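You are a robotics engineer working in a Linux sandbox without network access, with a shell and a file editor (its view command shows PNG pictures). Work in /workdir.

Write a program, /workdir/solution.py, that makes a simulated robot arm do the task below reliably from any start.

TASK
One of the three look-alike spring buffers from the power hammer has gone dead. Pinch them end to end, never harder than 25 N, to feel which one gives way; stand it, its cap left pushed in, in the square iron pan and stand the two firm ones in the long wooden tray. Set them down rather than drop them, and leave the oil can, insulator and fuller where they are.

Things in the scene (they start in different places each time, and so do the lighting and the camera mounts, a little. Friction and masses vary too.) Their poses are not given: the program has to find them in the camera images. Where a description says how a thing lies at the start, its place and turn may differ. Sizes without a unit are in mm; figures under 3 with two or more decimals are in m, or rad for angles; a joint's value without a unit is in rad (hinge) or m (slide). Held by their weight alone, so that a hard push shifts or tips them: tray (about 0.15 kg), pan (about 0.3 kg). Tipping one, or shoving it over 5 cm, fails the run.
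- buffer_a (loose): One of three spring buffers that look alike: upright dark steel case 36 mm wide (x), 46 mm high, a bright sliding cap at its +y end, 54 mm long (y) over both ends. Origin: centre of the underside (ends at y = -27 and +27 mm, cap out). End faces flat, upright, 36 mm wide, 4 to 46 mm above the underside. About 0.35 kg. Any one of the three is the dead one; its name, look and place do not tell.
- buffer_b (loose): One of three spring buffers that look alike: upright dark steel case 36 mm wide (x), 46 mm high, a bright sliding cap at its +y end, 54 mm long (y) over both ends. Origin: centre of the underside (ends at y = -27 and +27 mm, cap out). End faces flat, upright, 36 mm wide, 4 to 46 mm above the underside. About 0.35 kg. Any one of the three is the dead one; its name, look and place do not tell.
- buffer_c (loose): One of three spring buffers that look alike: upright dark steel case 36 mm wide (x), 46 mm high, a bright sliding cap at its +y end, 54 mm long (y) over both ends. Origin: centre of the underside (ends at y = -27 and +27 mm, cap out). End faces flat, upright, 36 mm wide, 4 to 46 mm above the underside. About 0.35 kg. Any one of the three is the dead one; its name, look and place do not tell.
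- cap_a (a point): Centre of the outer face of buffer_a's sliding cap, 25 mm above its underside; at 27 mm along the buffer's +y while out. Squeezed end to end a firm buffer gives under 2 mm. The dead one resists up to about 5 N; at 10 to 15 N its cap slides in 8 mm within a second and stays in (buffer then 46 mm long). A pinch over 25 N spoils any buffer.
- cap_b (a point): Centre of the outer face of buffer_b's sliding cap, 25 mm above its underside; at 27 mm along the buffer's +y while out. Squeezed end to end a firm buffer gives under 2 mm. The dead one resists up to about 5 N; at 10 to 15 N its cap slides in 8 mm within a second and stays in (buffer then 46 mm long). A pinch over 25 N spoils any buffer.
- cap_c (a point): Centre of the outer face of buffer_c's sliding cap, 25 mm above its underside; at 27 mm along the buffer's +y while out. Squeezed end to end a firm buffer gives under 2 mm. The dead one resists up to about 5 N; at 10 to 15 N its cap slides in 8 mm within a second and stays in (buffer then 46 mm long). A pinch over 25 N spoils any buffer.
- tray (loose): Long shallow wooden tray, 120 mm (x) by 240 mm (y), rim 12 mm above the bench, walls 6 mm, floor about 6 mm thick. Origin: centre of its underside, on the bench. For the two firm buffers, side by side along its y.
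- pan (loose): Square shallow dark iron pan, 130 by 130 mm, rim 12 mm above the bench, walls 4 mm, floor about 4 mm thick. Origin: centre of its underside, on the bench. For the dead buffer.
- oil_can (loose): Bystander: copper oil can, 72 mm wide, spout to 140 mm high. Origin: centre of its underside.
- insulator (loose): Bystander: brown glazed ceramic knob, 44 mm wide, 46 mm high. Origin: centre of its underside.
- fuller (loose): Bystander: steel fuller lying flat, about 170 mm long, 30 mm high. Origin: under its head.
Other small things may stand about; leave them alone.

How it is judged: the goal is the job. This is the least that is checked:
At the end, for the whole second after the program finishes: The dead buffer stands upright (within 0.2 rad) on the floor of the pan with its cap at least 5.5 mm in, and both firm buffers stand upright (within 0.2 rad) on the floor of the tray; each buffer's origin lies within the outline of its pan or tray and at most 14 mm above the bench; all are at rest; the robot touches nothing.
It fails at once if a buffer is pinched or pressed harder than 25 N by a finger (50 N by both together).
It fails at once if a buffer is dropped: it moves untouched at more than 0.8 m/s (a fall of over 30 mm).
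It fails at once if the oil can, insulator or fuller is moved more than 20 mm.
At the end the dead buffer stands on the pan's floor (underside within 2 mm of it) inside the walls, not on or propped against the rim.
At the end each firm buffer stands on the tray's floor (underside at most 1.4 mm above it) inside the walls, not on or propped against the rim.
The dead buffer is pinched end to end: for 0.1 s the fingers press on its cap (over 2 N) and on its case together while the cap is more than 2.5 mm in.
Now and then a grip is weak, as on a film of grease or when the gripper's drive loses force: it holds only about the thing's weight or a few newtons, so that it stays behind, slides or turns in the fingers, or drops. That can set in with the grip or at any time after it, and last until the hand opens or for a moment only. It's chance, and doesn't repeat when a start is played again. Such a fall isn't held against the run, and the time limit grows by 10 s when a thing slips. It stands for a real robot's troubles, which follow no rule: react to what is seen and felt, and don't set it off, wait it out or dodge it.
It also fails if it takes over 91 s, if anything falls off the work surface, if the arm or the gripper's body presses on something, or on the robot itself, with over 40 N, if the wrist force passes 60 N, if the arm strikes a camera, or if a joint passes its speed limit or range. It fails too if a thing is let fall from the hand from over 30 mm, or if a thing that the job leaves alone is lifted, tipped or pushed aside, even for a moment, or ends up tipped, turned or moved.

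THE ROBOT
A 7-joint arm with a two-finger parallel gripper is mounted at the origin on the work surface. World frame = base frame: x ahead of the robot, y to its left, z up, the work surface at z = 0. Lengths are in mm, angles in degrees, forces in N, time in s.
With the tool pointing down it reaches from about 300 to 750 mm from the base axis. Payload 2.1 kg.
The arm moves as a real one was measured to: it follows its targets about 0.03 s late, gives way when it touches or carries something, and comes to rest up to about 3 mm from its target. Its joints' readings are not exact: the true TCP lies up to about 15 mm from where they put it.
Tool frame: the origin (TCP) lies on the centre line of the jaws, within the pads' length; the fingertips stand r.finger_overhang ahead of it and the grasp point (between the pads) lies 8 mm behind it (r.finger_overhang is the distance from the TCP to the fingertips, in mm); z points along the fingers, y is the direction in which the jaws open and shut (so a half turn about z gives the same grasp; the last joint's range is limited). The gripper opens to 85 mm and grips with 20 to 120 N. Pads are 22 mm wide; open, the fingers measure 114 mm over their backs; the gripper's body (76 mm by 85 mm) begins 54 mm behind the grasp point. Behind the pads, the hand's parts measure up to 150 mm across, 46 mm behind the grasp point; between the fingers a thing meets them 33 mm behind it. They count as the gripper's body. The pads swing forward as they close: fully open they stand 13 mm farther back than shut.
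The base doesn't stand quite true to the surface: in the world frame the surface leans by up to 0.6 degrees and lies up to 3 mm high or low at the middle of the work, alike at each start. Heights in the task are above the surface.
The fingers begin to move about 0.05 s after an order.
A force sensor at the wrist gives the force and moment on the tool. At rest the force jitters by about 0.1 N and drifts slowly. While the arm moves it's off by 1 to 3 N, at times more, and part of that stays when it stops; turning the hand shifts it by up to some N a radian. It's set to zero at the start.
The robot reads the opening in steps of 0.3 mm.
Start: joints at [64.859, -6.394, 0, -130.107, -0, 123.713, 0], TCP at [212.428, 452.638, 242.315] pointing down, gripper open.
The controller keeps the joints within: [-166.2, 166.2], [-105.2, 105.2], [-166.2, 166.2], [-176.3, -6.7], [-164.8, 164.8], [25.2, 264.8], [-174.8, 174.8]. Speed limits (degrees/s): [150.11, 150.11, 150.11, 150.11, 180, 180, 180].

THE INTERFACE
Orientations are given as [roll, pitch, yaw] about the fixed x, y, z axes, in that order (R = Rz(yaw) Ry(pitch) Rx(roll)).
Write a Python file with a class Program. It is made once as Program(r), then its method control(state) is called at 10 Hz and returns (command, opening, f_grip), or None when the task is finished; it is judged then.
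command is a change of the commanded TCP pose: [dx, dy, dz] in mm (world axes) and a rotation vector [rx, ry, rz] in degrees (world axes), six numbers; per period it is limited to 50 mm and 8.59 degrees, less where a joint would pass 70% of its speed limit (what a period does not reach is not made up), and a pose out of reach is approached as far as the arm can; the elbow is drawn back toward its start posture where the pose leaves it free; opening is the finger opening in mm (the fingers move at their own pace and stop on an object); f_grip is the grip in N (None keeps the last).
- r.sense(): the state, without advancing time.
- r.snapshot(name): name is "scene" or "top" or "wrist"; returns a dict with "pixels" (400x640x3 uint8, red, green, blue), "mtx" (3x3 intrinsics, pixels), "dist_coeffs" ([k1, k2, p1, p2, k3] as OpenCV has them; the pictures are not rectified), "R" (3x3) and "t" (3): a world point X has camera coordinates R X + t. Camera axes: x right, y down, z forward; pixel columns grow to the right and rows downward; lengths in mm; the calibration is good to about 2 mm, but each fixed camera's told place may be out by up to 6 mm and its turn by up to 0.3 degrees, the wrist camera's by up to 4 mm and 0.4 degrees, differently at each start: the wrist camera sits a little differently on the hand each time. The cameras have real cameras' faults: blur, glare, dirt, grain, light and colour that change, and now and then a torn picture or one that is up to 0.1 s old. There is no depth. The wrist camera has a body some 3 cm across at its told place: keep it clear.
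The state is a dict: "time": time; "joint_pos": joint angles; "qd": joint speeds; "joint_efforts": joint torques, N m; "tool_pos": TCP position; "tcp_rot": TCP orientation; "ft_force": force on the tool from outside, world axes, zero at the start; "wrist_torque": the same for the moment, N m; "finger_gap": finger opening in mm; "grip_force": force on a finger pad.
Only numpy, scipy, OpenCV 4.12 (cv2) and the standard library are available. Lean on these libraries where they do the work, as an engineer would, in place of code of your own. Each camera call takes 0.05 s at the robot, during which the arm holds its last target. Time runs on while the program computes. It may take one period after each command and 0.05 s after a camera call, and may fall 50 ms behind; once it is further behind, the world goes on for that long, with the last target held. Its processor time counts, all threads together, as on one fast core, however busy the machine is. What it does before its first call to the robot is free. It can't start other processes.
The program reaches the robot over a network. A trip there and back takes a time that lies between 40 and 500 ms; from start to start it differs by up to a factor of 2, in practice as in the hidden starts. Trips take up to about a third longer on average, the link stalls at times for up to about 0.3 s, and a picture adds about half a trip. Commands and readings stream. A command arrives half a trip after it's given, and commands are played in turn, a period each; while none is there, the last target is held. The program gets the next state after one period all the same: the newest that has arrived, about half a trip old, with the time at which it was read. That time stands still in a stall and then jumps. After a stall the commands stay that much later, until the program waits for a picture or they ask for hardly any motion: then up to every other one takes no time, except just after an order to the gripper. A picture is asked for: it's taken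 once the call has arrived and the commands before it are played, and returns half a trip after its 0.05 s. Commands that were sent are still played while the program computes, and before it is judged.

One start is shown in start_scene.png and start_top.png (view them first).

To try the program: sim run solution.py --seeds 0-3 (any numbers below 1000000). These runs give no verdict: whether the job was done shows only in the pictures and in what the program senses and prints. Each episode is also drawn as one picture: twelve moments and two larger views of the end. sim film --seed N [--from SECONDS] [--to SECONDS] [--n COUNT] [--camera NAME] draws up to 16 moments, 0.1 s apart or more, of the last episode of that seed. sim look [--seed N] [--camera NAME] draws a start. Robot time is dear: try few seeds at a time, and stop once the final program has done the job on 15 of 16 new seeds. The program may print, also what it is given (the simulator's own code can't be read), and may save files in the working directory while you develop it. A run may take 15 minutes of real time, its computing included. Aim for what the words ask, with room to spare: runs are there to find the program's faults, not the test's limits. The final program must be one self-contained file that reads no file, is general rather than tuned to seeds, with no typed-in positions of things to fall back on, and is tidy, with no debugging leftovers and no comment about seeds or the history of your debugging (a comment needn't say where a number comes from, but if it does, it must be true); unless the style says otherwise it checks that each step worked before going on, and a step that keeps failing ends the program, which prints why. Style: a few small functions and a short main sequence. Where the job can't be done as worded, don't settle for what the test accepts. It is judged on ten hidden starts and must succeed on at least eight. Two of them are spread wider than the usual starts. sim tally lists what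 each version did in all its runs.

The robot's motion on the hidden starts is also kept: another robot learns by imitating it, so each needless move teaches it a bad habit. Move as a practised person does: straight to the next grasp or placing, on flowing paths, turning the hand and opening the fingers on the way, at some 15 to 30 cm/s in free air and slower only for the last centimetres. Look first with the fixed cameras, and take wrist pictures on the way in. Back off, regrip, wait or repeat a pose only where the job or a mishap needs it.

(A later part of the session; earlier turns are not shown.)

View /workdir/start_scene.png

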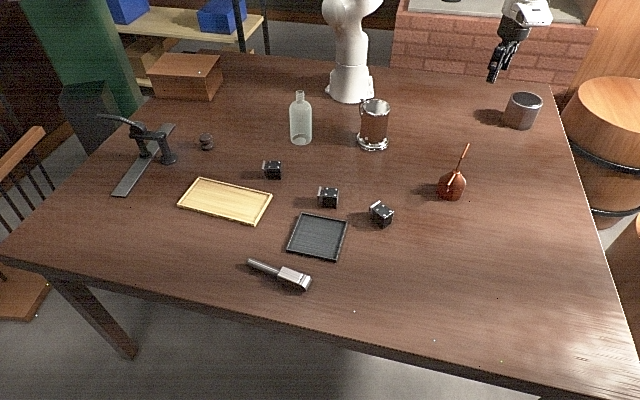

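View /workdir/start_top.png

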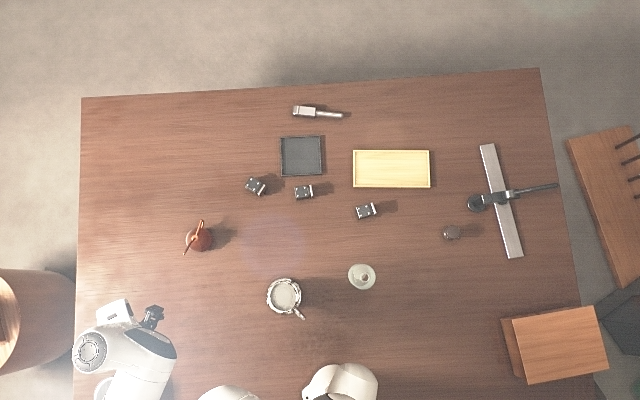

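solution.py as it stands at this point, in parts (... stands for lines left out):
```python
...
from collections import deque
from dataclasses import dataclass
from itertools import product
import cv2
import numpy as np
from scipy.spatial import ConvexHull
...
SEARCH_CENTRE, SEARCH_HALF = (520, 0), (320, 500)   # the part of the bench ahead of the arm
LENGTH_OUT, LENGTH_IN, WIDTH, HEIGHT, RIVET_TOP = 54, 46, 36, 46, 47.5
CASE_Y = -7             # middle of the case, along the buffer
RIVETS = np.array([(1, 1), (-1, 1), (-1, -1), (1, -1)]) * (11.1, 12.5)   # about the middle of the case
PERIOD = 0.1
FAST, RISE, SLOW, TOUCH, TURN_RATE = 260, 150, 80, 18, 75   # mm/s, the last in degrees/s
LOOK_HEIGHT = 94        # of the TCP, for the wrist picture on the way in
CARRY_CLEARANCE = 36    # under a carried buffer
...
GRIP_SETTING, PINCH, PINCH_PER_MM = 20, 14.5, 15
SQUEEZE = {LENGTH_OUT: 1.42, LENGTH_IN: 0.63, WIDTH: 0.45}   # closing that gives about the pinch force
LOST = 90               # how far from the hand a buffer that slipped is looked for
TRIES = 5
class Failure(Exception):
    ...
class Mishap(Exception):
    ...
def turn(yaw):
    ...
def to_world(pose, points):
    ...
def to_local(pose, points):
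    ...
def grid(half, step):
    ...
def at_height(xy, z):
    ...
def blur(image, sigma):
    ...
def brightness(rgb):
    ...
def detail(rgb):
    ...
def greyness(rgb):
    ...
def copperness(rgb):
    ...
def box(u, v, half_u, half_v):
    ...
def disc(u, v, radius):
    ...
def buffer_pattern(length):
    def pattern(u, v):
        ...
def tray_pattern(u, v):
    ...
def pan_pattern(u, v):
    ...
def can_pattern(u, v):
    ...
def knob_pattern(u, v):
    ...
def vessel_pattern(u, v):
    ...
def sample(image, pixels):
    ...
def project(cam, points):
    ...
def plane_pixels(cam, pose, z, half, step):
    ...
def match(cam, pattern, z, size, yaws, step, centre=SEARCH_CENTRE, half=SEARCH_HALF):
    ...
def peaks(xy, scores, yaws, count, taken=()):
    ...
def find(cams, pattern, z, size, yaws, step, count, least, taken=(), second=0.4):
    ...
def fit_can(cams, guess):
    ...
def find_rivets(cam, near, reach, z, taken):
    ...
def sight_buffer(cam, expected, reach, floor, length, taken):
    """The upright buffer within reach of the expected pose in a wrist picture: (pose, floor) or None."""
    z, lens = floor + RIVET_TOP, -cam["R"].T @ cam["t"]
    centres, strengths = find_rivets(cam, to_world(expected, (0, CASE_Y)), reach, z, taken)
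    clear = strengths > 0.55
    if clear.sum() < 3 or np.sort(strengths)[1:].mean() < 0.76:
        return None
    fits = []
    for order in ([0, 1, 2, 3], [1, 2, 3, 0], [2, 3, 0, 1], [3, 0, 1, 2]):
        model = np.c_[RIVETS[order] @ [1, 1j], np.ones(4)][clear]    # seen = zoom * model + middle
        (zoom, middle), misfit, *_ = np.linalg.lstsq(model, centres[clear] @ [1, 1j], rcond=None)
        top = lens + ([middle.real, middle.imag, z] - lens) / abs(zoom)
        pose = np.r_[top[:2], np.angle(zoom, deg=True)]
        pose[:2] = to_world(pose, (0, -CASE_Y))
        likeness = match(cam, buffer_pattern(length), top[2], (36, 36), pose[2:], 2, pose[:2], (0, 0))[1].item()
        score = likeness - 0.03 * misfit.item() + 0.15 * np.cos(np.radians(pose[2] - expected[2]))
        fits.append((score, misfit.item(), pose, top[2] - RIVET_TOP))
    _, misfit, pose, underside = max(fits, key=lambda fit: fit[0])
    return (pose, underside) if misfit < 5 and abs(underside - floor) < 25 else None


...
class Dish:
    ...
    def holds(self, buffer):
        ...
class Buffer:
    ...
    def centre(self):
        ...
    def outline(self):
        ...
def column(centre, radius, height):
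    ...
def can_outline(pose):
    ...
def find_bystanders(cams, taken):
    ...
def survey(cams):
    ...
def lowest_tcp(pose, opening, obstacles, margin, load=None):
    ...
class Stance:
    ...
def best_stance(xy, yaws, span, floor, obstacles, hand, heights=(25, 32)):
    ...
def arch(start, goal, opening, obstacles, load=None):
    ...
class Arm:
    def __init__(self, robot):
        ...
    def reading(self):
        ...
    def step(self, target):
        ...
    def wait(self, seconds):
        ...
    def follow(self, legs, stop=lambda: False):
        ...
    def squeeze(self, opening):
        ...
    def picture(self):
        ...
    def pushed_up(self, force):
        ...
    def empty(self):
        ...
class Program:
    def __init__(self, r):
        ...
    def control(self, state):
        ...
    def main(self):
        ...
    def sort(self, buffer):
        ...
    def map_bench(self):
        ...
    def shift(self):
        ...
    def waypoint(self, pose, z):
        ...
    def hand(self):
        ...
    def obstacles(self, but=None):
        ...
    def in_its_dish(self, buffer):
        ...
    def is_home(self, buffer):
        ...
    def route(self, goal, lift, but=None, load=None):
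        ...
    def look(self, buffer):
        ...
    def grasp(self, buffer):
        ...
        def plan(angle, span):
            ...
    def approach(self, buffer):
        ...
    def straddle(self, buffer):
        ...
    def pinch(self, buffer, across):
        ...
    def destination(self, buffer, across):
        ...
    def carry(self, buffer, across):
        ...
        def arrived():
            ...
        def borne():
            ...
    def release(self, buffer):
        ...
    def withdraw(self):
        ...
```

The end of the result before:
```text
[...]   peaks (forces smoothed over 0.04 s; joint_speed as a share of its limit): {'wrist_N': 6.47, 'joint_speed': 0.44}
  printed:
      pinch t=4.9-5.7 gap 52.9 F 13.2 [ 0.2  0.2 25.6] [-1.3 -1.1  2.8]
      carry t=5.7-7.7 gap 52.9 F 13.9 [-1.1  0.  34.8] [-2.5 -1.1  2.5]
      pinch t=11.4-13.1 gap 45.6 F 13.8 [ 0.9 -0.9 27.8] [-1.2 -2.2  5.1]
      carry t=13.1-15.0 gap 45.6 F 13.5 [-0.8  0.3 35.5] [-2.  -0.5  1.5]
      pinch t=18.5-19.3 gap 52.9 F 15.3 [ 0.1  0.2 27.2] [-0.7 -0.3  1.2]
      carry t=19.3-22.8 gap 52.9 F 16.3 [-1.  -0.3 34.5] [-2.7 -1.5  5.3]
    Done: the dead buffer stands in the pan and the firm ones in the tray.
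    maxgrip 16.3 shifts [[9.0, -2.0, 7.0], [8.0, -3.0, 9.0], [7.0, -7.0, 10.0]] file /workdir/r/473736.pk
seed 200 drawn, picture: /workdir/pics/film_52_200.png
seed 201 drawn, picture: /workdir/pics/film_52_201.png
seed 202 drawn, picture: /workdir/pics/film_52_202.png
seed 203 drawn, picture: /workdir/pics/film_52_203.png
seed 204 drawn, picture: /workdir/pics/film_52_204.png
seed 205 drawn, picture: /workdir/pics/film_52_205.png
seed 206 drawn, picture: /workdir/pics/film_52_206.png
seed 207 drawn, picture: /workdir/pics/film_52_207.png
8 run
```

```bash
cd /workdir; sed -i 's/if misfit < 5 and/if misfit < 10 and/' solution.py; wc -l solution.py; sed -n '1,/^class Arm/p' solution.py; python3 -m pyflakes solution.py 2>&1 | head
```

```text
642 solution.py
"""Pinch three spring buffers; stand the dead one in the pan and the firm ones in the tray.

Units are mm, degrees, N and s. A pose is (x, y, yaw). The "map" is the bench as the top camera
sees it; the wrist camera gives the shift from the map to the arm's own readings.
"""
from collections import deque
from dataclasses import dataclass
from itertools import product

import cv2
import numpy as np
from scipy.spatial import ConvexHull

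cv2.setNumThreads(1)

SEARCH_CENTRE, SEARCH_HALF = (520, 0), (320, 500)   # the part of the bench ahead of the arm
LENGTH_OUT, LENGTH_IN, WIDTH, HEIGHT, RIVET_TOP = 54, 46, 36, 46, 47.5
CASE_Y = -7             # middle of the case, along the buffer
RIVETS = np.array([(1, 1), (-1, 1), (-1, -1), (1, -1)]) * (11.1, 12.5)   # about the middle of the case
PERIOD = 0.1
FAST, RISE, SLOW, TOUCH, TURN_RATE = 260, 150, 80, 18, 75   # mm/s, the last in degrees/s
LOOK_HEIGHT = 94        # of the TCP, for the wrist picture on the way in
CARRY_CLEARANCE = 36    # under a carried buffer
# The lowest grip setting comes close to the 25 N limit, so the pinch is set through the opening.
GRIP_SETTING, PINCH, PINCH_PER_MM = 20, 14.5, 15
SQUEEZE = {LENGTH_OUT: 1.42, LENGTH_IN: 0.63, WIDTH: 0.45}   # closing that gives about the pinch force
LOST = 90               # how far from the hand a buffer that slipped is looked for
TRIES = 5


class Failure(Exception):
    """A step keeps failing; this ends the program."""


class Mishap(Exception):
    """A step went wrong; the buffer is looked at afresh and tried again."""


def turn(yaw):
    c, s = np.cos(np.radians(yaw)), np.sin(np.radians(yaw))
    return np.array([[c, -s], [s, c]])


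def to_world(pose, points):
    return np.asarray(points, float) @ turn(pose[2]).T + pose[:2]


def to_local(pose, points):
    return (points - pose[:2]) @ turn(pose[2])


def grid(half, step):
    axes = [np.arange(-(h // step), h // step + 1) * float(step) for h in half]
    return np.stack(np.meshgrid(*axes, indexing="ij"), -1)


def at_height(xy, z):
    return np.concatenate([xy, np.full(xy.shape[:-1] + (1,), float(z))], -1)


# ---- How things look from above

def blur(image, sigma):
    return cv2.GaussianBlur(np.float32(image), (0, 0), sigma)


def brightness(rgb):
    return (rgb[..., 1] + rgb[..., 2]) / 2


def detail(rgb):
    return brightness(rgb) - blur(brightness(rgb), 2.5)


def greyness(rgb):
    grey = blur(2 * (brightness(rgb) - rgb[..., 0]) / (rgb.sum(-1) + 30), 1)
    grey[::2] += 0.016  # a floor of contrast, so that faint stains do not correlate
    return grey


def copperness(rgb):
    """Red in excess of the bench's own hue; shadows and glare hardly show in it."""
    hue = np.percentile(blur(rgb[..., 0], 4) / (blur(brightness(rgb), 4) + 1), 85)
    return blur(rgb[..., 0] - hue * brightness(rgb), 1)


def box(u, v, half_u, half_v):
    return np.clip(0.5 + np.minimum(half_u - abs(u), half_v - abs(v)) / 2, 0, 1)


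def disc(u, v, radius):
    return np.clip(0.5 + (radius - np.hypot(u, v)) / 2, 0, 1)


# A pattern lists (weight, feature, its expected value) at (u, v) in the thing's own frame.

def buffer_pattern(length):
    def pattern(u, v):
        body, cap = box(u, v + 27 - length / 2, 18, length / 2), box(u, v + 30 - length, 18, 3)
        light = sum(disc(u - x, v - y - CASE_Y, 3.2) for x, y in RIVETS) + 0.8 * cap - 0.3 * body
        return [(0.7, detail, light - blur(light, 2.5)), (0.3, greyness, body)]
    return pattern


def tray_pattern(u, v):
    return [(1, brightness, box(u, v, 60, 120))]


def pan_pattern(u, v):
    return [(1, greyness, box(u, v, 65, 65))]


def can_pattern(u, v):
    return [(0.7, copperness, disc(u, v, 36)), (0.3, brightness, -disc(u, v, 36))]


def knob_pattern(u, v):
    return [(1, greyness, disc(u, v, 22))]


def vessel_pattern(u, v):
    return [(0.5, brightness, disc(u, v, 45)), (0.5, greyness, disc(u, v, 45))]


# ---- Finding things in pictures

def sample(image, pixels):
    return cv2.remap(image, pixels, None, cv2.INTER_LINEAR, borderMode=cv2.BORDER_REPLICATE)


def project(cam, points):
    return cv2.projectPoints(points, cv2.Rodrigues(cam["R"])[0], cam["t"], cam["mtx"],
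                             np.float64(cam["dist_coeffs"]))[0][:, 0]


def plane_pixels(cam, pose, z, half, step):
    """Where the cells of grid(half, step), laid level at pose and height z, are in the picture."""
    cells = np.array(half, int) // step
    axes = np.r_[turn(pose[2])[:, ::-1] * step, [[0, 0]]]
    corner = cam["R"] @ np.r_[to_world(pose, -cells * step), z] + cam["t"]
    to_camera = np.c_[cam["R"] @ axes, corner]
    return cv2.initUndistortRectifyMap(cam["mtx"], np.float64(cam["dist_coeffs"]), np.linalg.inv(to_camera),
                                       np.eye(3), (2 * cells[::-1] + 1).tolist(), cv2.CV_32FC2)[0]


def match(cam, pattern, z, size, yaws, step, centre=SEARCH_CENTRE, half=SEARCH_HALF):
    """Correlate a pattern with the picture redrawn at height z: cell positions, scores per yaw and cell."""
    padded = (np.array(half) // step + np.array(size) // step) * step
    rgb = sample(blur(cam["pixels"], 0.6), plane_pixels(cam, np.r_[centre, 0], z, padded, step))
    models = [pattern(*np.moveaxis(grid(size, step) @ turn(yaw), -1, 0)) for yaw in yaws]
    maps = {feature: feature(rgb) for _, feature, _ in models[0]}
    scores = [sum(weight * cv2.matchTemplate(maps[feature], blur(value, 0.7), cv2.TM_CCOEFF_NORMED)
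                  for weight, feature, value in model) for model in models]
    return grid(half, step) + centre, np.array(scores)


def peaks(xy, scores, yaws, count, taken=()):
    """The best (score, pose) pairs, apart from each other and off the things in `taken`."""
    best, found = scores.max(0), []
    for thing in taken:
        best[(abs(to_local(thing.pose, xy)) < np.add(thing.half, 12)).all(-1)] = -1
    for _ in range(count):
        i, j = np.unravel_index(best.argmax(), best.shape)
        found.append((best[i, j], np.r_[xy[i, j], yaws[scores[:, i, j].argmax()]]))
        best[np.linalg.norm(xy - xy[i, j], axis=-1) < 45] = -1
    return found


def find(cams, pattern, z, size, yaws, step, count, least, taken=(), second=0.4):
    """Up to `count` poses scoring over `least` in the top camera, seconded by the scene camera."""
    xy, scores = match(cams["top"], pattern, z, size, yaws, step)
    if second:
        slack = np.ones((2 * (16 // step) + 1,) * 2)    # the two cameras disagree by this much
        others = [cv2.dilate(score, slack) for score in match(cams["scene"], pattern, z, size, yaws, step)[1]]
        scores = (1 - second) * scores + second * np.array(others)
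    return [pose for score, pose in peaks(xy, scores, yaws, count, taken) if score > least]


def fit_can(cams, guess):
    """(score, pose) of an oil can near the guess, from the thin lines that its spout and handle make."""
    ends = np.array([[(8, 0, 92), (22, 0, 113)], [(25, 0, 116), (50, 0, 140)], [(-14, 0, 75), (-52, 0, 70)]])
    lines = np.linspace(ends[:, 0], ends[:, 1], 7, axis=1).reshape(-1, 3)
    yaws, offsets = np.arange(0, 360, 8), grid((18, 18), 3).reshape(-1, 2)
    points = np.vstack([np.c_[to_world(np.r_[guess[:2], yaw], lines[:, :2]), lines[:, 2]] for yaw in yaws])
    scores = {}
    for name, cam in cams.items():
        pixels = project(cam, points).reshape(-1, 7, 2)
        moves = project(cam, at_height(guess[:2] + offsets, 90))
        aside = (pixels[:, -1:] - pixels[:, :1]) @ turn(90)
        aside *= 2.2 / np.linalg.norm(aside, axis=-1, keepdims=True)
        image, places = blur(cam["pixels"], 0.5), pixels + (moves - moves.mean(0))[:, None, None]
        left, on, right = (sample(image, np.float32(places + k * aside).reshape(-1, 7, 2)).mean(1) for k in (-1, 0, 1))
        ridge = np.maximum(abs(2 * on - left - right) - abs(left - right), 0).sum(-1)
        scores[name] = np.sqrt(ridge).reshape(len(offsets), len(yaws), -1).sum(-1)
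    total = scores["top"] + scores["scene"].max(0) - 0.12 * np.linalg.norm(offsets, axis=1)[:, None]
    i, j = np.unravel_index(total.argmax(), total.shape)
    return total[i, j], np.r_[guess[:2] + offsets[i], yaws[j]]


def find_rivets(cam, near, reach, z, taken):
    """The best rectangle of four bright dots near a place: their centres on the plane z, and scores."""
    xy = grid((reach + 24,) * 2, 1) + near
    grey = sample(blur(cam["pixels"].mean(2), 1), plane_pixels(cam, np.r_[near, 0], z, (reach + 29,) * 2, 1))
    dots = cv2.matchTemplate(grey, np.float32(disc(*grid((5, 5), 1).T, 3.2)), cv2.TM_CCOEFF_NORMED)
    spread, yaws = np.pad(cv2.dilate(dots, np.ones((3, 3)))[4:-4, 4:-4], 4), np.arange(0, 180, 6)
    scores = np.array([sum(np.roll(spread, -np.rint(corner).astype(int), (0, 1)) for corner in RIVETS @ turn(yaw).T)
                       for yaw in yaws])
    inner = np.s_[..., 24:-24, 24:-24]
    _, pose = peaks(xy[24:-24, 24:-24], scores[inner], yaws, 1, taken)[0]
    centres, strengths = [], []
    for guess in to_world(pose, RIVETS):
        window = np.linalg.norm(xy - guess, axis=-1) < 4
        strengths.append(dots[window].max())
        centres.append(np.average(xy[window], 0, np.maximum(dots[window] - strengths[-1] + 0.25, 0)))
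    return np.array(centres), np.array(strengths)


def sight_buffer(cam, expected, reach, floor, length, taken):
    """The upright buffer within reach of the expected pose in a wrist picture: (pose, floor) or None."""
    z, lens = floor + RIVET_TOP, -cam["R"].T @ cam["t"]
    centres, strengths = find_rivets(cam, to_world(expected, (0, CASE_Y)), reach, z, taken)
    clear = strengths > 0.55
    if clear.sum() < 3 or np.sort(strengths)[1:].mean() < 0.76:
        return None
    fits = []
    for order in ([0, 1, 2, 3], [1, 2, 3, 0], [2, 3, 0, 1], [3, 0, 1, 2]):
        model = np.c_[RIVETS[order] @ [1, 1j], np.ones(4)][clear]    # seen = zoom * model + middle
        (zoom, middle), misfit, *_ = np.linalg.lstsq(model, centres[clear] @ [1, 1j], rcond=None)
        top = lens + ([middle.real, middle.imag, z] - lens) / abs(zoom)
        pose = np.r_[top[:2], np.angle(zoom, deg=True)]
        pose[:2] = to_world(pose, (0, -CASE_Y))
        likeness = match(cam, buffer_pattern(length), top[2], (36, 36), pose[2:], 2, pose[:2], (0, 0))[1].item()
        score = likeness - 0.03 * misfit.item() + 0.15 * np.cos(np.radians(pose[2] - expected[2]))
        fits.append((score, misfit.item(), pose, top[2] - RIVET_TOP))
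    _, misfit, pose, underside = max(fits, key=lambda fit: fit[0])
    return (pose, underside) if misfit < 10 and abs(underside - floor) < 25 else None


# ---- What stands on the bench

@dataclass(eq=False)
class Dish:
    name: str
    pose: np.ndarray
    half: tuple
    wall: float
    floor: float
    slots: tuple    # places for buffers, along its y

    def holds(self, buffer):
        points = to_local(self.pose, buffer.outline()[:, :2])
        return (abs(points) < np.subtract(self.half, self.wall + 8)).all()


@dataclass(eq=False)
class Buffer:
    pose: np.ndarray
    floor: float = 0
    length: float = LENGTH_OUT
    dead: bool = None       # unknown until it is pinched
    moved: bool = False
    fallen: bool = False    # it may lean on a rim, so it has to be set down again wherever it is
    shifted_clear: bool = False     # just moved out of a tight spot
    doubt: int = 36         # how far from its pose it may be; 0 once the wrist camera has seen it
    half = (WIDTH / 2, LENGTH_OUT / 2)

    def centre(self):
        return to_world(self.pose, (0, (self.length - LENGTH_OUT) / 2))

    def outline(self):
        cells = grid((1, 1), 0.25).reshape(-1, 2) * (WIDTH / 2, self.length / 2)
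        return at_height(to_world(np.r_[self.centre(), self.pose[2]], cells), self.floor + RIVET_TOP)


def column(centre, radius, height):
    """Points on the top of an upright cylinder."""
    rim = np.array([turn(angle)[0] for angle in range(0, 360, 12)])
    return at_height(centre[:2] + np.vstack([rim * radius, rim * radius / 2]), height)


def can_outline(pose):
    """Points on the oil can's body, handle and spout, with some room for error."""
    parts = [(0, 40, 45), (0, 28, 68), (0, 14, 84), (-26, 8, 80), (-42, 9, 78), (-56, 10, 76),
             (18, 9, 118), (34, 10, 134), (50, 11, 146)]
    return np.vstack([column(to_world(pose, (along, 0)), radius, height) for along, radius, height in parts])


def find_bystanders(cams, taken):
    """Points on the oil can, on low round things like the insulator, and on tall pale vessels."""
    guesses = find(cams, can_pattern, 25, (50, 50), [0], 2, 8, 0, taken, second=0.1)
    scores, poses = zip(*(fit_can(cams, guess) for guess in guesses))
    can = poses[np.argmax(scores - 3 * np.arange(len(scores)))]     # the first guesses are the likelier
    knobs = find(cams, knob_pattern, 30, (34, 34), [0], 2, 2, 0.6, taken, second=0)
    vessels = find(cams, vessel_pattern, 100, (60, 60), [0], 4, 2, 0.65, taken, second=0)
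    return np.vstack([can_outline(can)] + [column(pose, 25, 48) for pose in knobs]
                     + [column(pose, 50, 200) for pose in vessels])


def survey(cams):
    """Map the bench: (buffers, tray, pan, points on the bystanders), or None if a thing is missing."""
    trays = find(cams, tray_pattern, 10, (140, 140), np.arange(-90, 90, 5), 4, 1, 0.6)
    if not trays:
        return None
    tray = Dish("tray", trays[0], (60, 120), 6, 6, (-52, 52, -72, 72))
    pans = find(cams, pan_pattern, 10, (92, 92), np.arange(-45, 45, 5), 4, 1, 0.6, [tray])
    if not pans:
        return None
    pan = Dish("pan", pans[0], (65, 65), 4, 4, (0,))
    buffers = [Buffer(pose) for pose in find(cams, buffer_pattern(LENGTH_OUT), HEIGHT, (36, 36),
                                             np.arange(0, 360, 10), 2, 3, 0.45, [tray, pan])]
    if len(buffers) < 3:
        return None
    return buffers, tray, pan, find_bystanders(cams, [tray, pan] + buffers)


# ---- Keeping the hand clear

def lowest_tcp(pose, opening, obstacles, margin, load=None):
    """Lowest TCP height at which the hand, and a load hanging `load` below it, clear the obstacles."""
    jaw = opening / 2
    parts = [  # centre x, centre y, half x, half y, underside above the TCP
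        (0, 0, 11, jaw + 14.5, -8), (0, 0, 14, jaw + 24, 20), (0, 0, 18, jaw + 32, 32), (0, 0, 20, 75, 44),
        (0, 0, 38, 43, 62), (-60, -20, 26, 24, 112), (0, 0, 55, 55, 150)]
    if load:
        parts.append((0, 0, 27, 27, -load))
    parts = np.array(parts)
    offsets = abs(to_local(pose, obstacles[:, :2])[:, None] - parts[:, :2])
    over = (offsets < parts[:, 2:4] + margin).all(-1)
    return np.where(over, obstacles[:, 2:] - parts[:, 4], 0).max()


@dataclass
class Stance:
    """How the hand stands at a buffer: TCP pose, height above the underside, and opening."""
    pose: np.ndarray
    height: float
    opening: float
    cost: float


def best_stance(xy, yaws, span, floor, obstacles, hand, heights=(25, 32)):
    """The roomiest stance around a thing `span` long that is a short way from the hand's pose."""
    bearing = np.degrees(np.arctan2(xy[1], xy[0]))
    stances = []
    for yaw, height, (play, margin) in product(yaws, heights, ((10, 12), (8, 7), (6.5, 4), (5, 2))):
        pose = np.r_[xy, bearing + (yaw - bearing + 180) % 360 - 180]
        if abs(pose[2] - bearing) < 155:    # range of the last joint
            clash = lowest_tcp(pose, span + 2 * play, obstacles, margin) - floor - height
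            way = np.linalg.norm(xy - hand[:2]) + 1.5 * abs(pose[2] - hand[2]) + 0.5 * abs(pose[2] - bearing)
            cost = way + 25 * (12 - margin) + 8 * (height - heights[0]) + (clash > 0) * (2000 + 20 * clash)
            stances.append(Stance(pose, height, span + 2 * play, cost))
    return min(stances, key=lambda stance: stance.cost)


def arch(start, goal, opening, obstacles, load=None):
    """Waypoints (x, y, z, yaw) of the lowest arch from start to goal over the obstacles."""
    path = np.linspace(start, goal, 25)
    for point in path:
        glide = min(start[2], goal[2] + np.linalg.norm(point[:2] - goal[:2]))
        point[2] = max(point[2], glide, lowest_tcp(point[[0, 1, 3]], opening, obstacles, 18, load) + 16)
    outline = np.r_[np.c_[np.arange(len(path)), path[:, 2]], [[0, -1000], [len(path) - 1, -1000]]]
    return [path[i] for i in sorted(ConvexHull(outline).vertices) if i < len(path)]


# ---- The arm; its moves are generators that yield one command per period

class Arm:
```

```bash
cd /workdir; python3 - <<'E'
s=open('solution.py').read()
def rep(a,b):
    global s
    assert a in s,a
    s=s.replace(a,b)
rep("    name: str\n","");rep('Dish("tray", ','Dish(');rep('Dish("pan", ','Dish(')
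rep("    inner = np.s_[..., 24:-24, 24:-24]\n","");rep("scores[inner]","scores[:, 24:-24, 24:-24]")
rep("    parts = [(0, 40, 45), (0, 28, 68),","    parts = [  # distance toward the spout, radius, height\n        (0, 40, 45), (0, 28, 68),")
rep("             (18, 9, 118)","        (18, 9, 118)")
open('solution.py','w').write(s)
E
sim run solution.py --seeds 3000-3015
```

```text
seed 3000: ran (26.32 s, 1.0 s of it while the program computed)
  peaks (forces smoothed over 0.04 s; joint_speed as a share of its limit): {'wrist_N': 9.96, 'joint_speed': 0.43}
  printed:
    Done: the dead buffer stands in the pan and the firm ones in the tray.
seed 3001: ran (25.46 s, 1.02 s of it while the program computed)
  peaks (forces smoothed over 0.04 s; joint_speed as a share of its limit): {'wrist_N': 5.96, 'joint_speed': 0.39}
  printed:
    Done: the dead buffer stands in the pan and the firm ones in the tray.
seed 3002: ran (25.57 s, 1.02 s of it while the program computed)
  peaks (forces smoothed over 0.04 s; joint_speed as a share of its limit): {'wrist_N': 6.82, 'joint_speed': 0.38}
  printed:
    Done: the dead buffer stands in the pan and the firm ones in the tray.
seed 3003: ran (25.11 s, 1.03 s of it while the program computed)
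  peaks (forces smoothed over 0.04 s; joint_speed as a share of its limit): {'wrist_N': 6.27, 'joint_speed': 0.39}
  printed:
    Done: the dead buffer stands in the pan and the firm ones in the tray.
seed 3004: ran (25.57 s, 1.13 s of it while the program computed)
  peaks (forces smoothed over 0.04 s; joint_speed as a share of its limit): {'wrist_N': 8.98, 'joint_speed': 0.53}
  printed:
    Done: the dead buffer stands in the pan and the firm ones in the tray.
seed 3005: ran (25.38 s, 0.98 s of it while the program computed)
  peaks (forces smoothed over 0.04 s; joint_speed as a share of its limit): {'wrist_N': 7.56, 'joint_speed': 0.48}
  printed:
    Done: the dead buffer stands in the pan and the firm ones in the tray.
seed 3006: ran (25.78 s, 1.91 s of it while the program computed)
  peaks (forces smoothed over 0.04 s; joint_speed as a share of its limit): {'wrist_N': 6.7, 'joint_speed': 0.36}
  printed:
    Done: the dead buffer stands in the pan and the firm ones in the tray.
seed 3007: ran (24.12 s, 1.18 s of it while the program computed)
  peaks (forces smoothed over 0.04 s; joint_speed as a share of its limit): {'wrist_N': 7.67, 'joint_speed': 0.48}
  printed:
    Done: the dead buffer stands in the pan and the firm ones in the tray.
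seed 3008: ran (26.14 s, 0.98 s of it while the program computed)
  peaks (forces smoothed over 0.04 s; joint_speed as a share of its limit): {'wrist_N': 6.4, 'joint_speed': 0.43}
  printed:
    Done: the dead buffer stands in the pan and the firm ones in the tray.
seed 3009: ran (26.94 s, 2.04 s of it while the program computed)
  peaks (forces smoothed over 0.04 s; joint_speed as a share of its limit): {'wrist_N': 6.21, 'joint_speed': 0.31}
  printed:
    Done: the dead buffer stands in the pan and the firm ones in the tray.
seed 3010: ran (22.82 s, 1.06 s of it while the program computed)
  peaks (forces smoothed over 0.04 s; joint_speed as a share of its limit): {'wrist_N': 6.77, 'joint_speed': 0.44}
  printed:
    Done: the dead buffer stands in the pan and the firm ones in the tray.
seed 3011: ran (24.13 s, 1.04 s of it while the program computed)
  peaks (forces smoothed over 0.04 s; joint_speed as a share of its limit): {'wrist_N': 5.75, 'joint_speed': 0.44}
  printed:
    Done: the dead buffer stands in the pan and the firm ones in the tray.
seed 3012: ran (24.86 s, 0.74 s of it while the program computed)
  peaks (forces smoothed over 0.04 s; joint_speed as a share of its limit): {'wrist_N': 8.04, 'joint_speed': 0.41}
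  printed:
    Done: the dead buffer stands in the pan and the firm ones in the tray.
seed 3013: ran (25.64 s, 0.72 s of it while the program computed)
  peaks (forces smoothed over 0.04 s; joint_speed as a share of its limit): {'wrist_N': 8.03, 'joint_speed': 0.42}
  printed:
    Done: the dead buffer stands in the pan and the firm ones in the tray.
seed 3014: ran (24.77 s, 0.62 s of it while the program computed)
  peaks (forces smoothed over 0.04 s; joint_speed as a share of its limit): {'wrist_N': 6.43, 'joint_speed': 0.43}
  printed:
    Done: the dead buffer stands in the pan and the firm ones in the tray.
seed 3015: ran (24.77 s, 0.87 s of it while the program computed)
  peaks (forces smoothed over 0.04 s; joint_speed as a share of its limit): {'wrist_N': 7.46, 'joint_speed': 0.39}
  printed:
    Done: the dead buffer stands in the pan and the firm ones in the tray.
seed 3000 drawn, picture: /workdir/pics/film_68_3000.png
seed 3001 drawn, picture: /workdir/pics/film_68_3001.png
seed 3002 drawn, picture: /workdir/pics/film_68_3002.png
seed 3003 drawn, picture: /workdir/pics/film_68_3003.png
seed 3004 drawn, picture: /workdir/pics/film_68_3004.png
seed 3005 drawn, picture: /workdir/pics/film_68_3005.png
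seed 3006 drawn, picture: /workdir/pics/film_68_3006.png
seed 3007 drawn, picture: /workdir/pics/film_68_3007.png
seed 3008 drawn, picture: /workdir/pics/film_68_3008.png
seed 3009 drawn, picture: /workdir/pics/film_68_3009.png
seed 3010 drawn, picture: /workdir/pics/film_68_3010.png
seed 3011 drawn, picture: /workdir/pics/film_68_3011.png
seed 3012 drawn, picture: /workdir/pics/film_68_3012.png
seed 3013 drawn, picture: /workdir/pics/film_68_3013.png
seed 3014 drawn, picture: /workdir/pics/film_68_3014.png
seed 3015 drawn, picture: /workdir/pics/film_68_3015.png
16 run
```

```bash
cd /workdir; python3 -c "
import cv2,numpy as np
for k in (0,1):
  I=[]
  for s in range(3000+8*k,3008+8*k):
    f=cv2.imread(f'pics/film_68_{s}.png')
    a=np.vstack([f[0:225,0:300],f[450:675,900:1200]])
    I.append(np.hstack([a,cv2.resize(f[675:,100:550],(300,450))[:,:0],cv2.resize(f[675:,:600],(300,225)).repeat(1,0)[:0].reshape(450,0,3),np.vstack([cv2.resize(f[675:,:600],(300,225)),cv2.resize(f[790:1015,740:1100],(300,225))])]))
  I.append(I[0]*0)
  cv2.imwrite(f'm{k}.png',np.vstack([np.hstack(I[i:i+3]) for i in range(0,9,3)]))
"; sim tally | tail -15
```

View /workdir/m0.png

View /workdir/m1.png

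```text
version 1, cap.py: 20 runs, on seeds 0-15,103,116,125,127; peak wrist force 0 N, highest fall 0 mm, largest shift of a thing to be left alone 0 mm
version 2, e1.py: 1 runs, on seeds 3; peak wrist force 1 N, highest fall 0 mm, largest shift of a thing to be left alone 0 mm
version 3, e2.py: 1 runs, on seeds 3; peak wrist force 9 N, highest fall 0 mm, largest shift of a thing to be left alone 2 mm
version 4, e3.py: 1 runs, on seeds 3; peak wrist force 10 N, highest fall 0 mm, largest shift of a thing to be left alone 2 mm
version 5, dev.py: 4 runs, on seeds 0-3; peak wrist force 11 N, highest fall 1 mm, largest shift of a thing to be left alone 511 mm
version 6, dev.py: 8 runs, on seeds 2,5,105,113,115,122,128,146; peak wrist force 10 N, highest fall 2 mm, largest shift of a thing to be left alone 535 mm
version 7, devi.py: 4 runs, on seeds 6-9; peak wrist force 15 N, highest fall 44 mm, largest shift of a thing to be left alone 540 mm
version 8, dev.py: 2 runs, on seeds 2,116; peak wrist force 7 N, highest fall 1 mm, largest shift of a thing to be left alone 305 mm
version 9, devi.py: 2 runs, on seeds 10-11; peak wrist force 6 N, highest fall 28 mm, largest shift of a thing to be left alone 235 mm
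version 10, devi.py: 1 runs, on seeds 10; peak wrist force 7 N, highest fall 13 mm, largest shift of a thing to be left alone 216 mm
version 11, dev.py: 8 runs, on seeds 200-207; peak wrist force 13 N, highest fall 1 mm, largest shift of a thing to be left alone 531 mm
version 12, solution.py as it stands: 16 runs, on seeds 3000-3015; peak wrist force 10 N, highest fall 2 mm, largest shift of a thing to be left alone 553 mm
```

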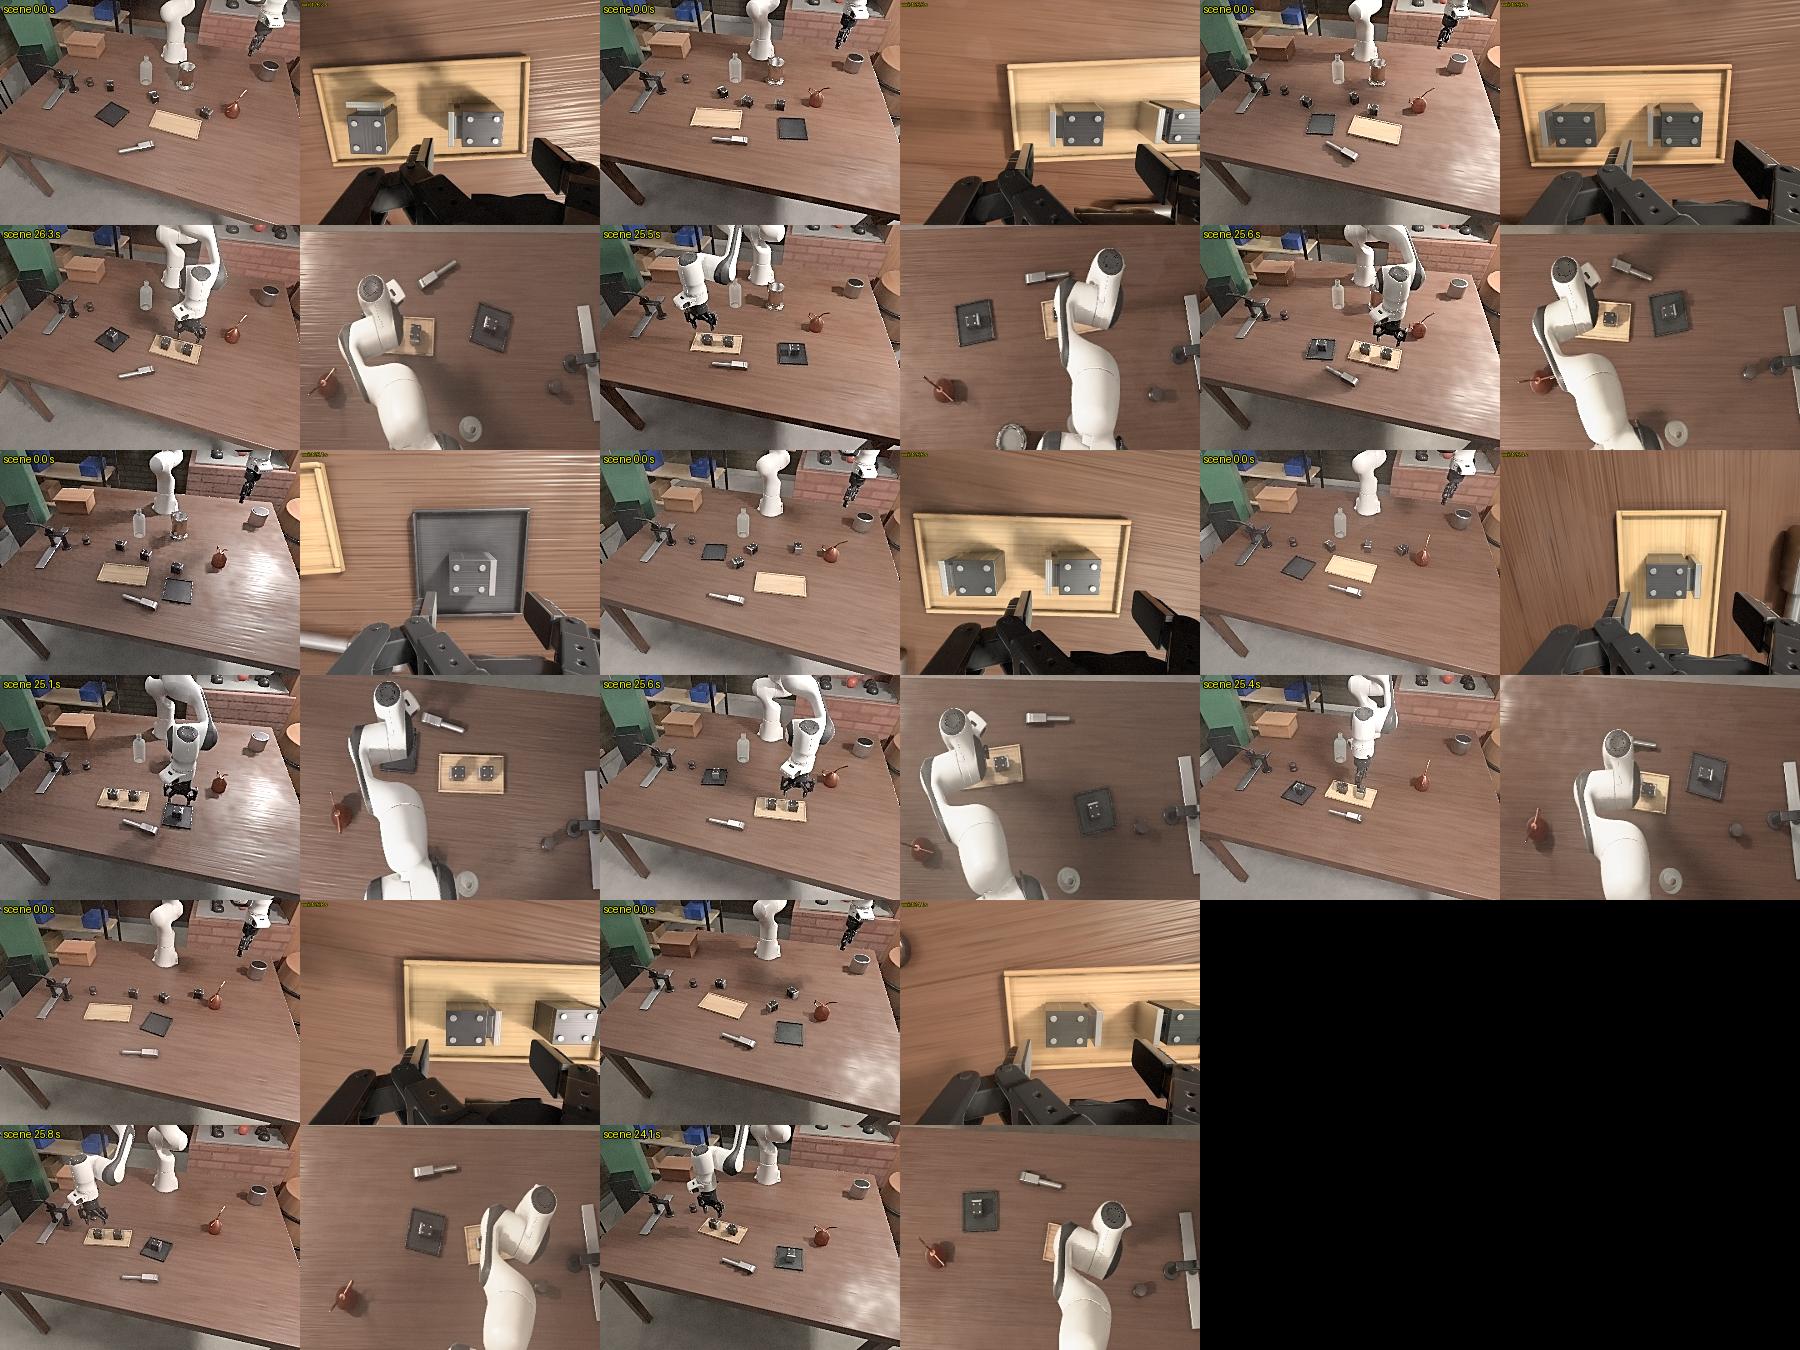

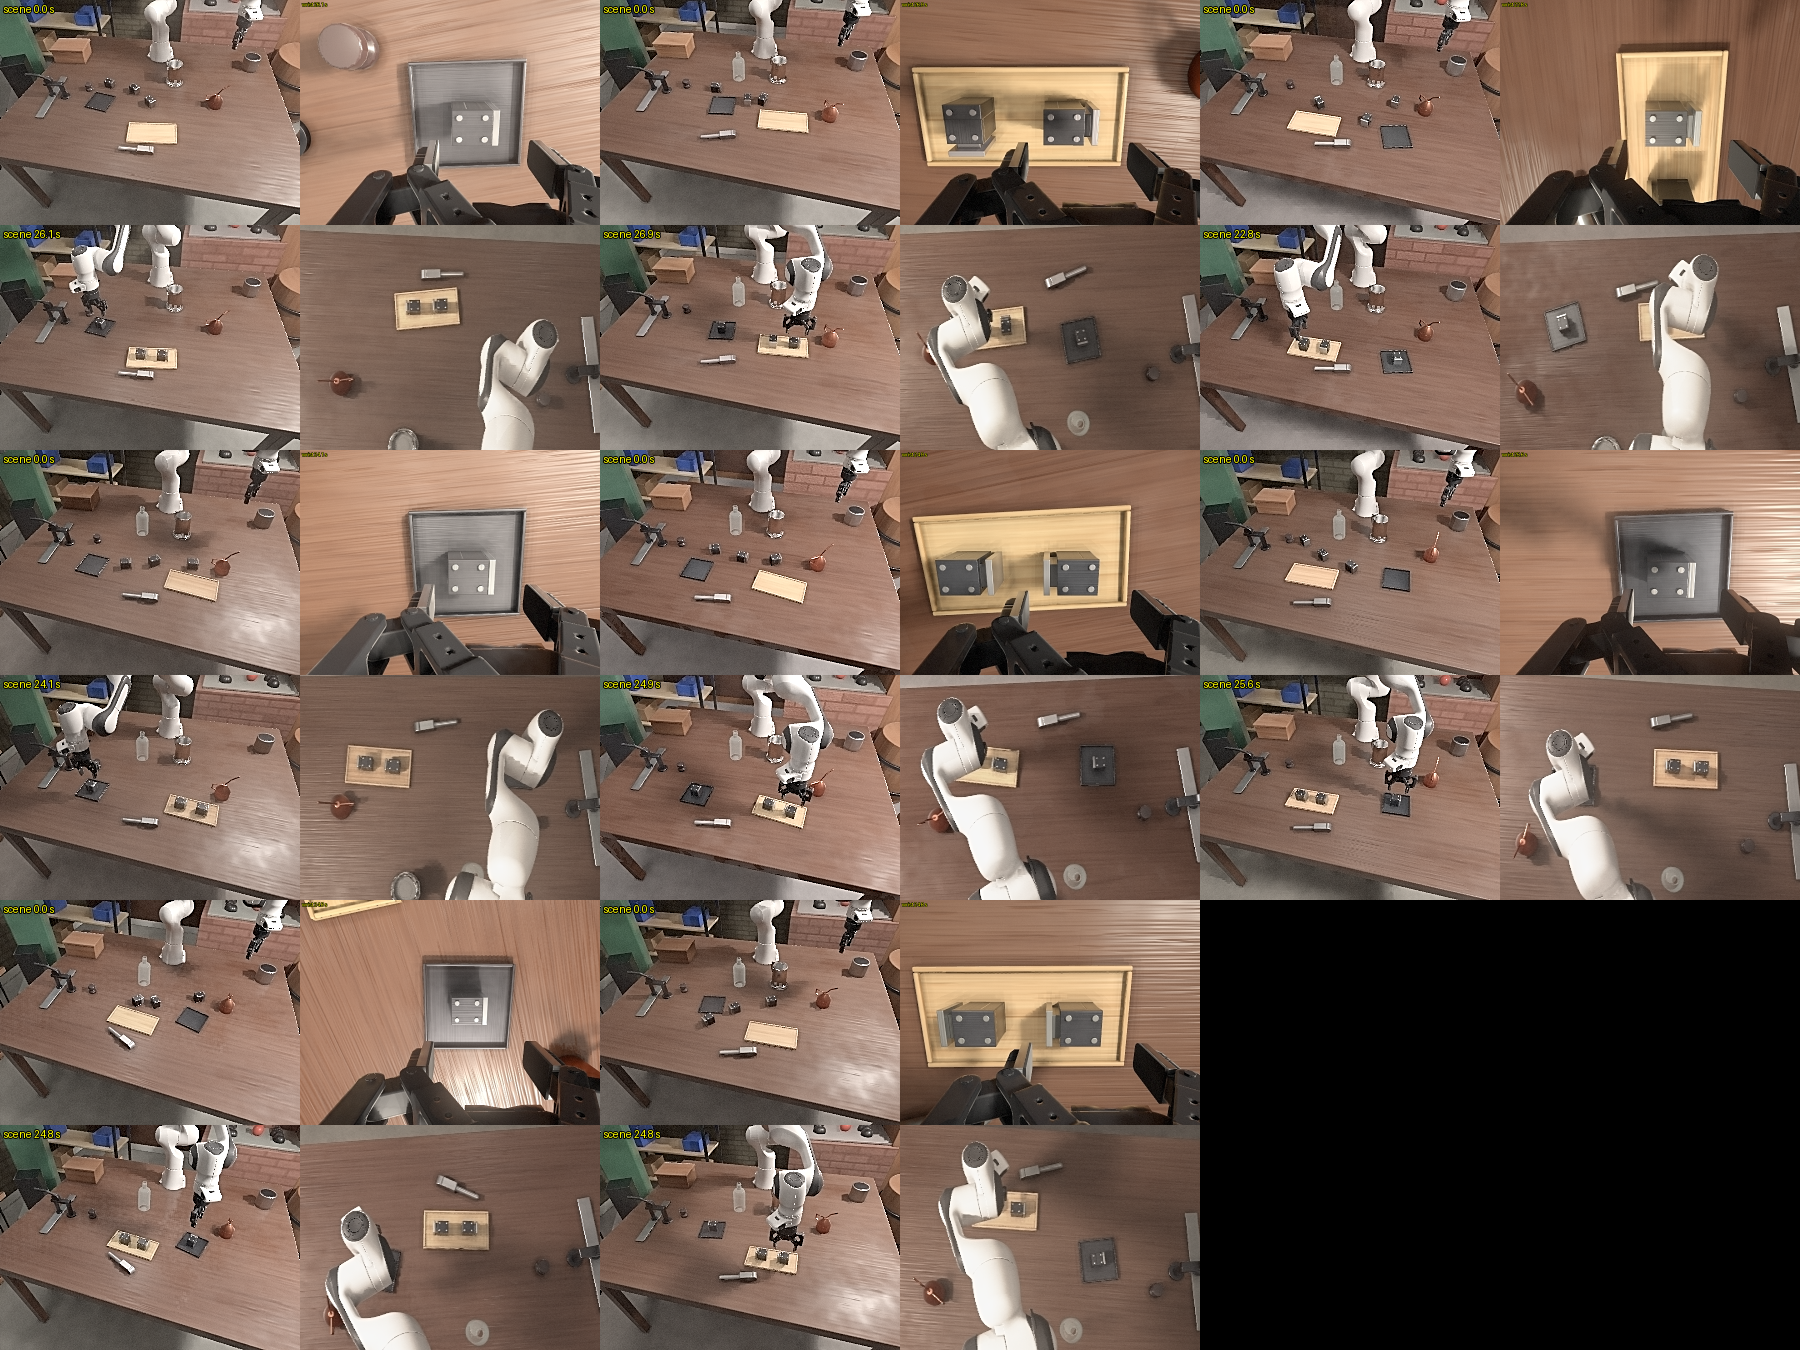

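```bash
cd /workdir; python3 -c "
import cv2,numpy as np,pickle,glob
I=[]
for s in range(3000,3016):
    f=cv2.imread(f'pics/film_68_{s}.png');a,b=f[0:225,0:300],f[450:675,900:1200]
    d=cv2.absdiff(a,b).max(2);o=a//2;o[d>14]=(0,255,255);I.append(cv2.resize(o[30:180],None,fx=1.6,fy=1.6,interpolation=cv2.INTER_NEAREST))
cv2.imwrite('m.png',np.vstack([np.hstack(I[i:i+4]) for i in range(0,16,4)]))
for name,fs in (('v8 (tally 305)',['133745','335794']),('v11 (tally 531)','83479 578475 634590 572375 354763 532306 156365 473736'.split())):
  m=[]
  for f in fs:
    L,_,_=pickle.load(open(f'r/{f}.pk','rb'))
    for p,q in zip(L,L[1:]):
      if p[0]=='pinch' and q[0]=='carry': s=p[1]['tool_pos']
      if p[0]=='carry' and q[0]=='release': m.append(np.linalg.norm(q[1]['tool_pos']-s))
  print(name,'longest carry',round(max(m)))
"
```

View /workdir/m.png

```text
v8 (tally 305) longest carry 308
v11 (tally 531) longest carry 540
```

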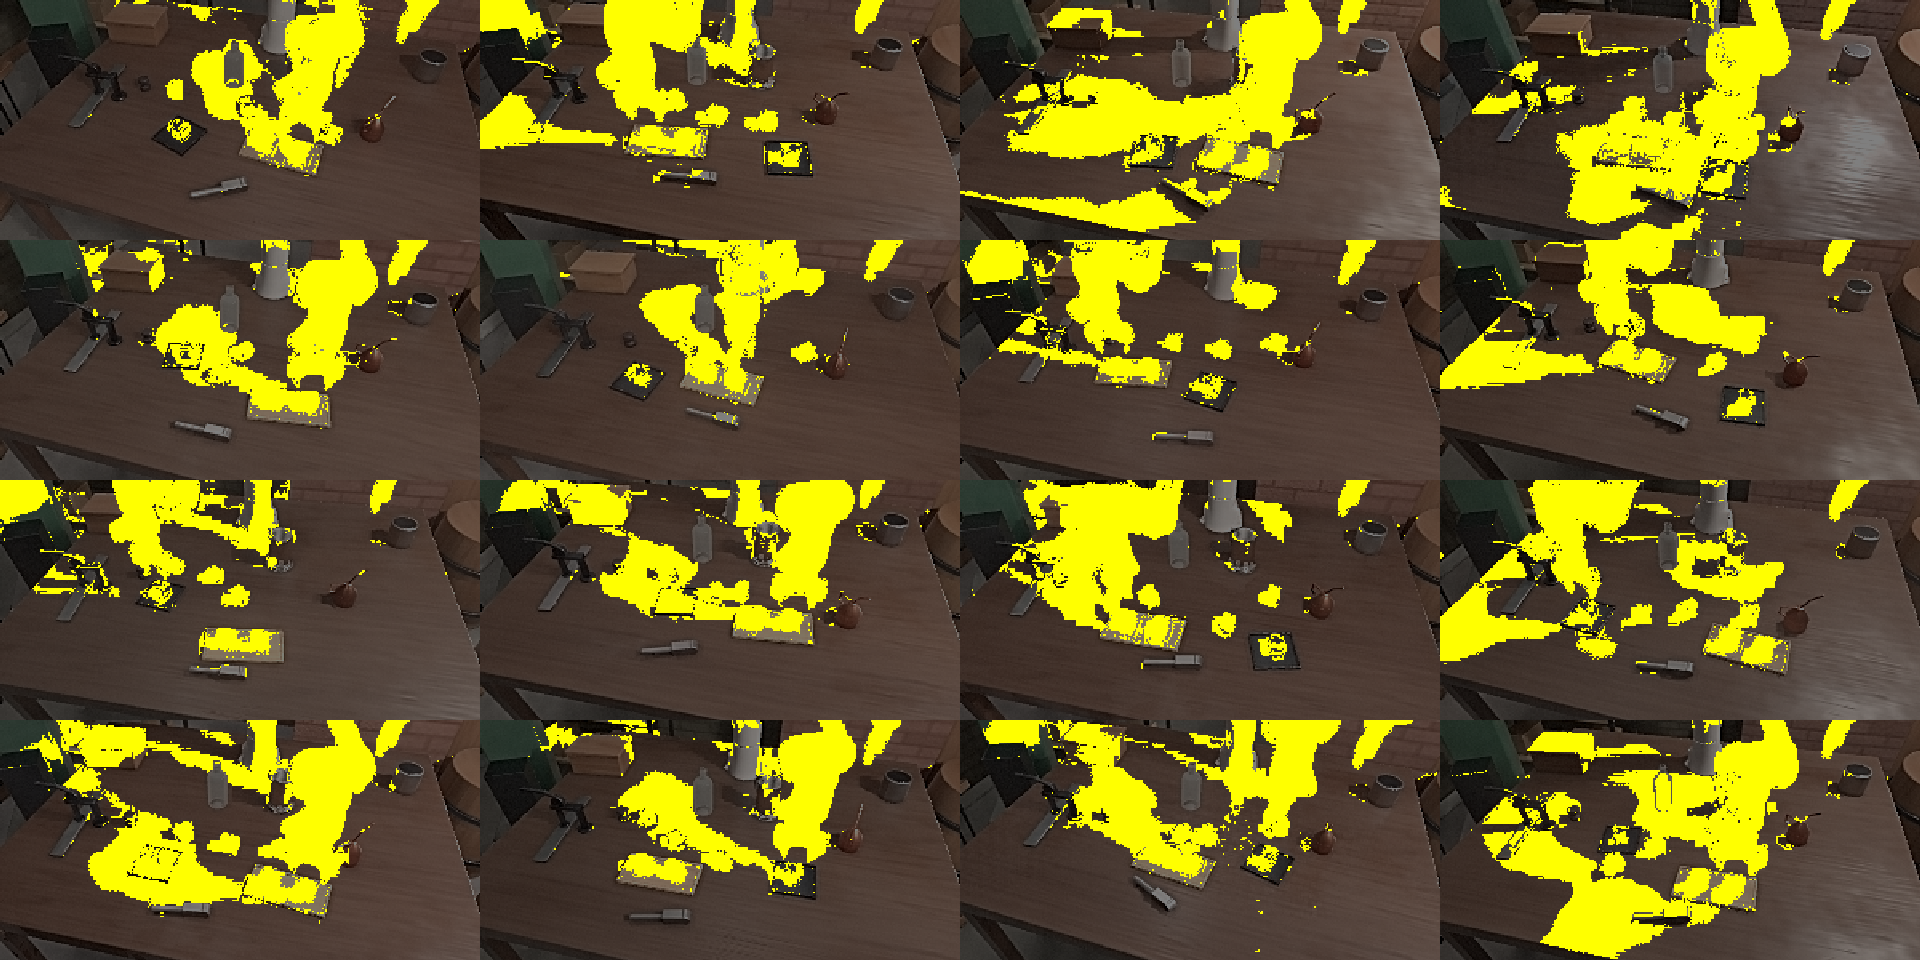

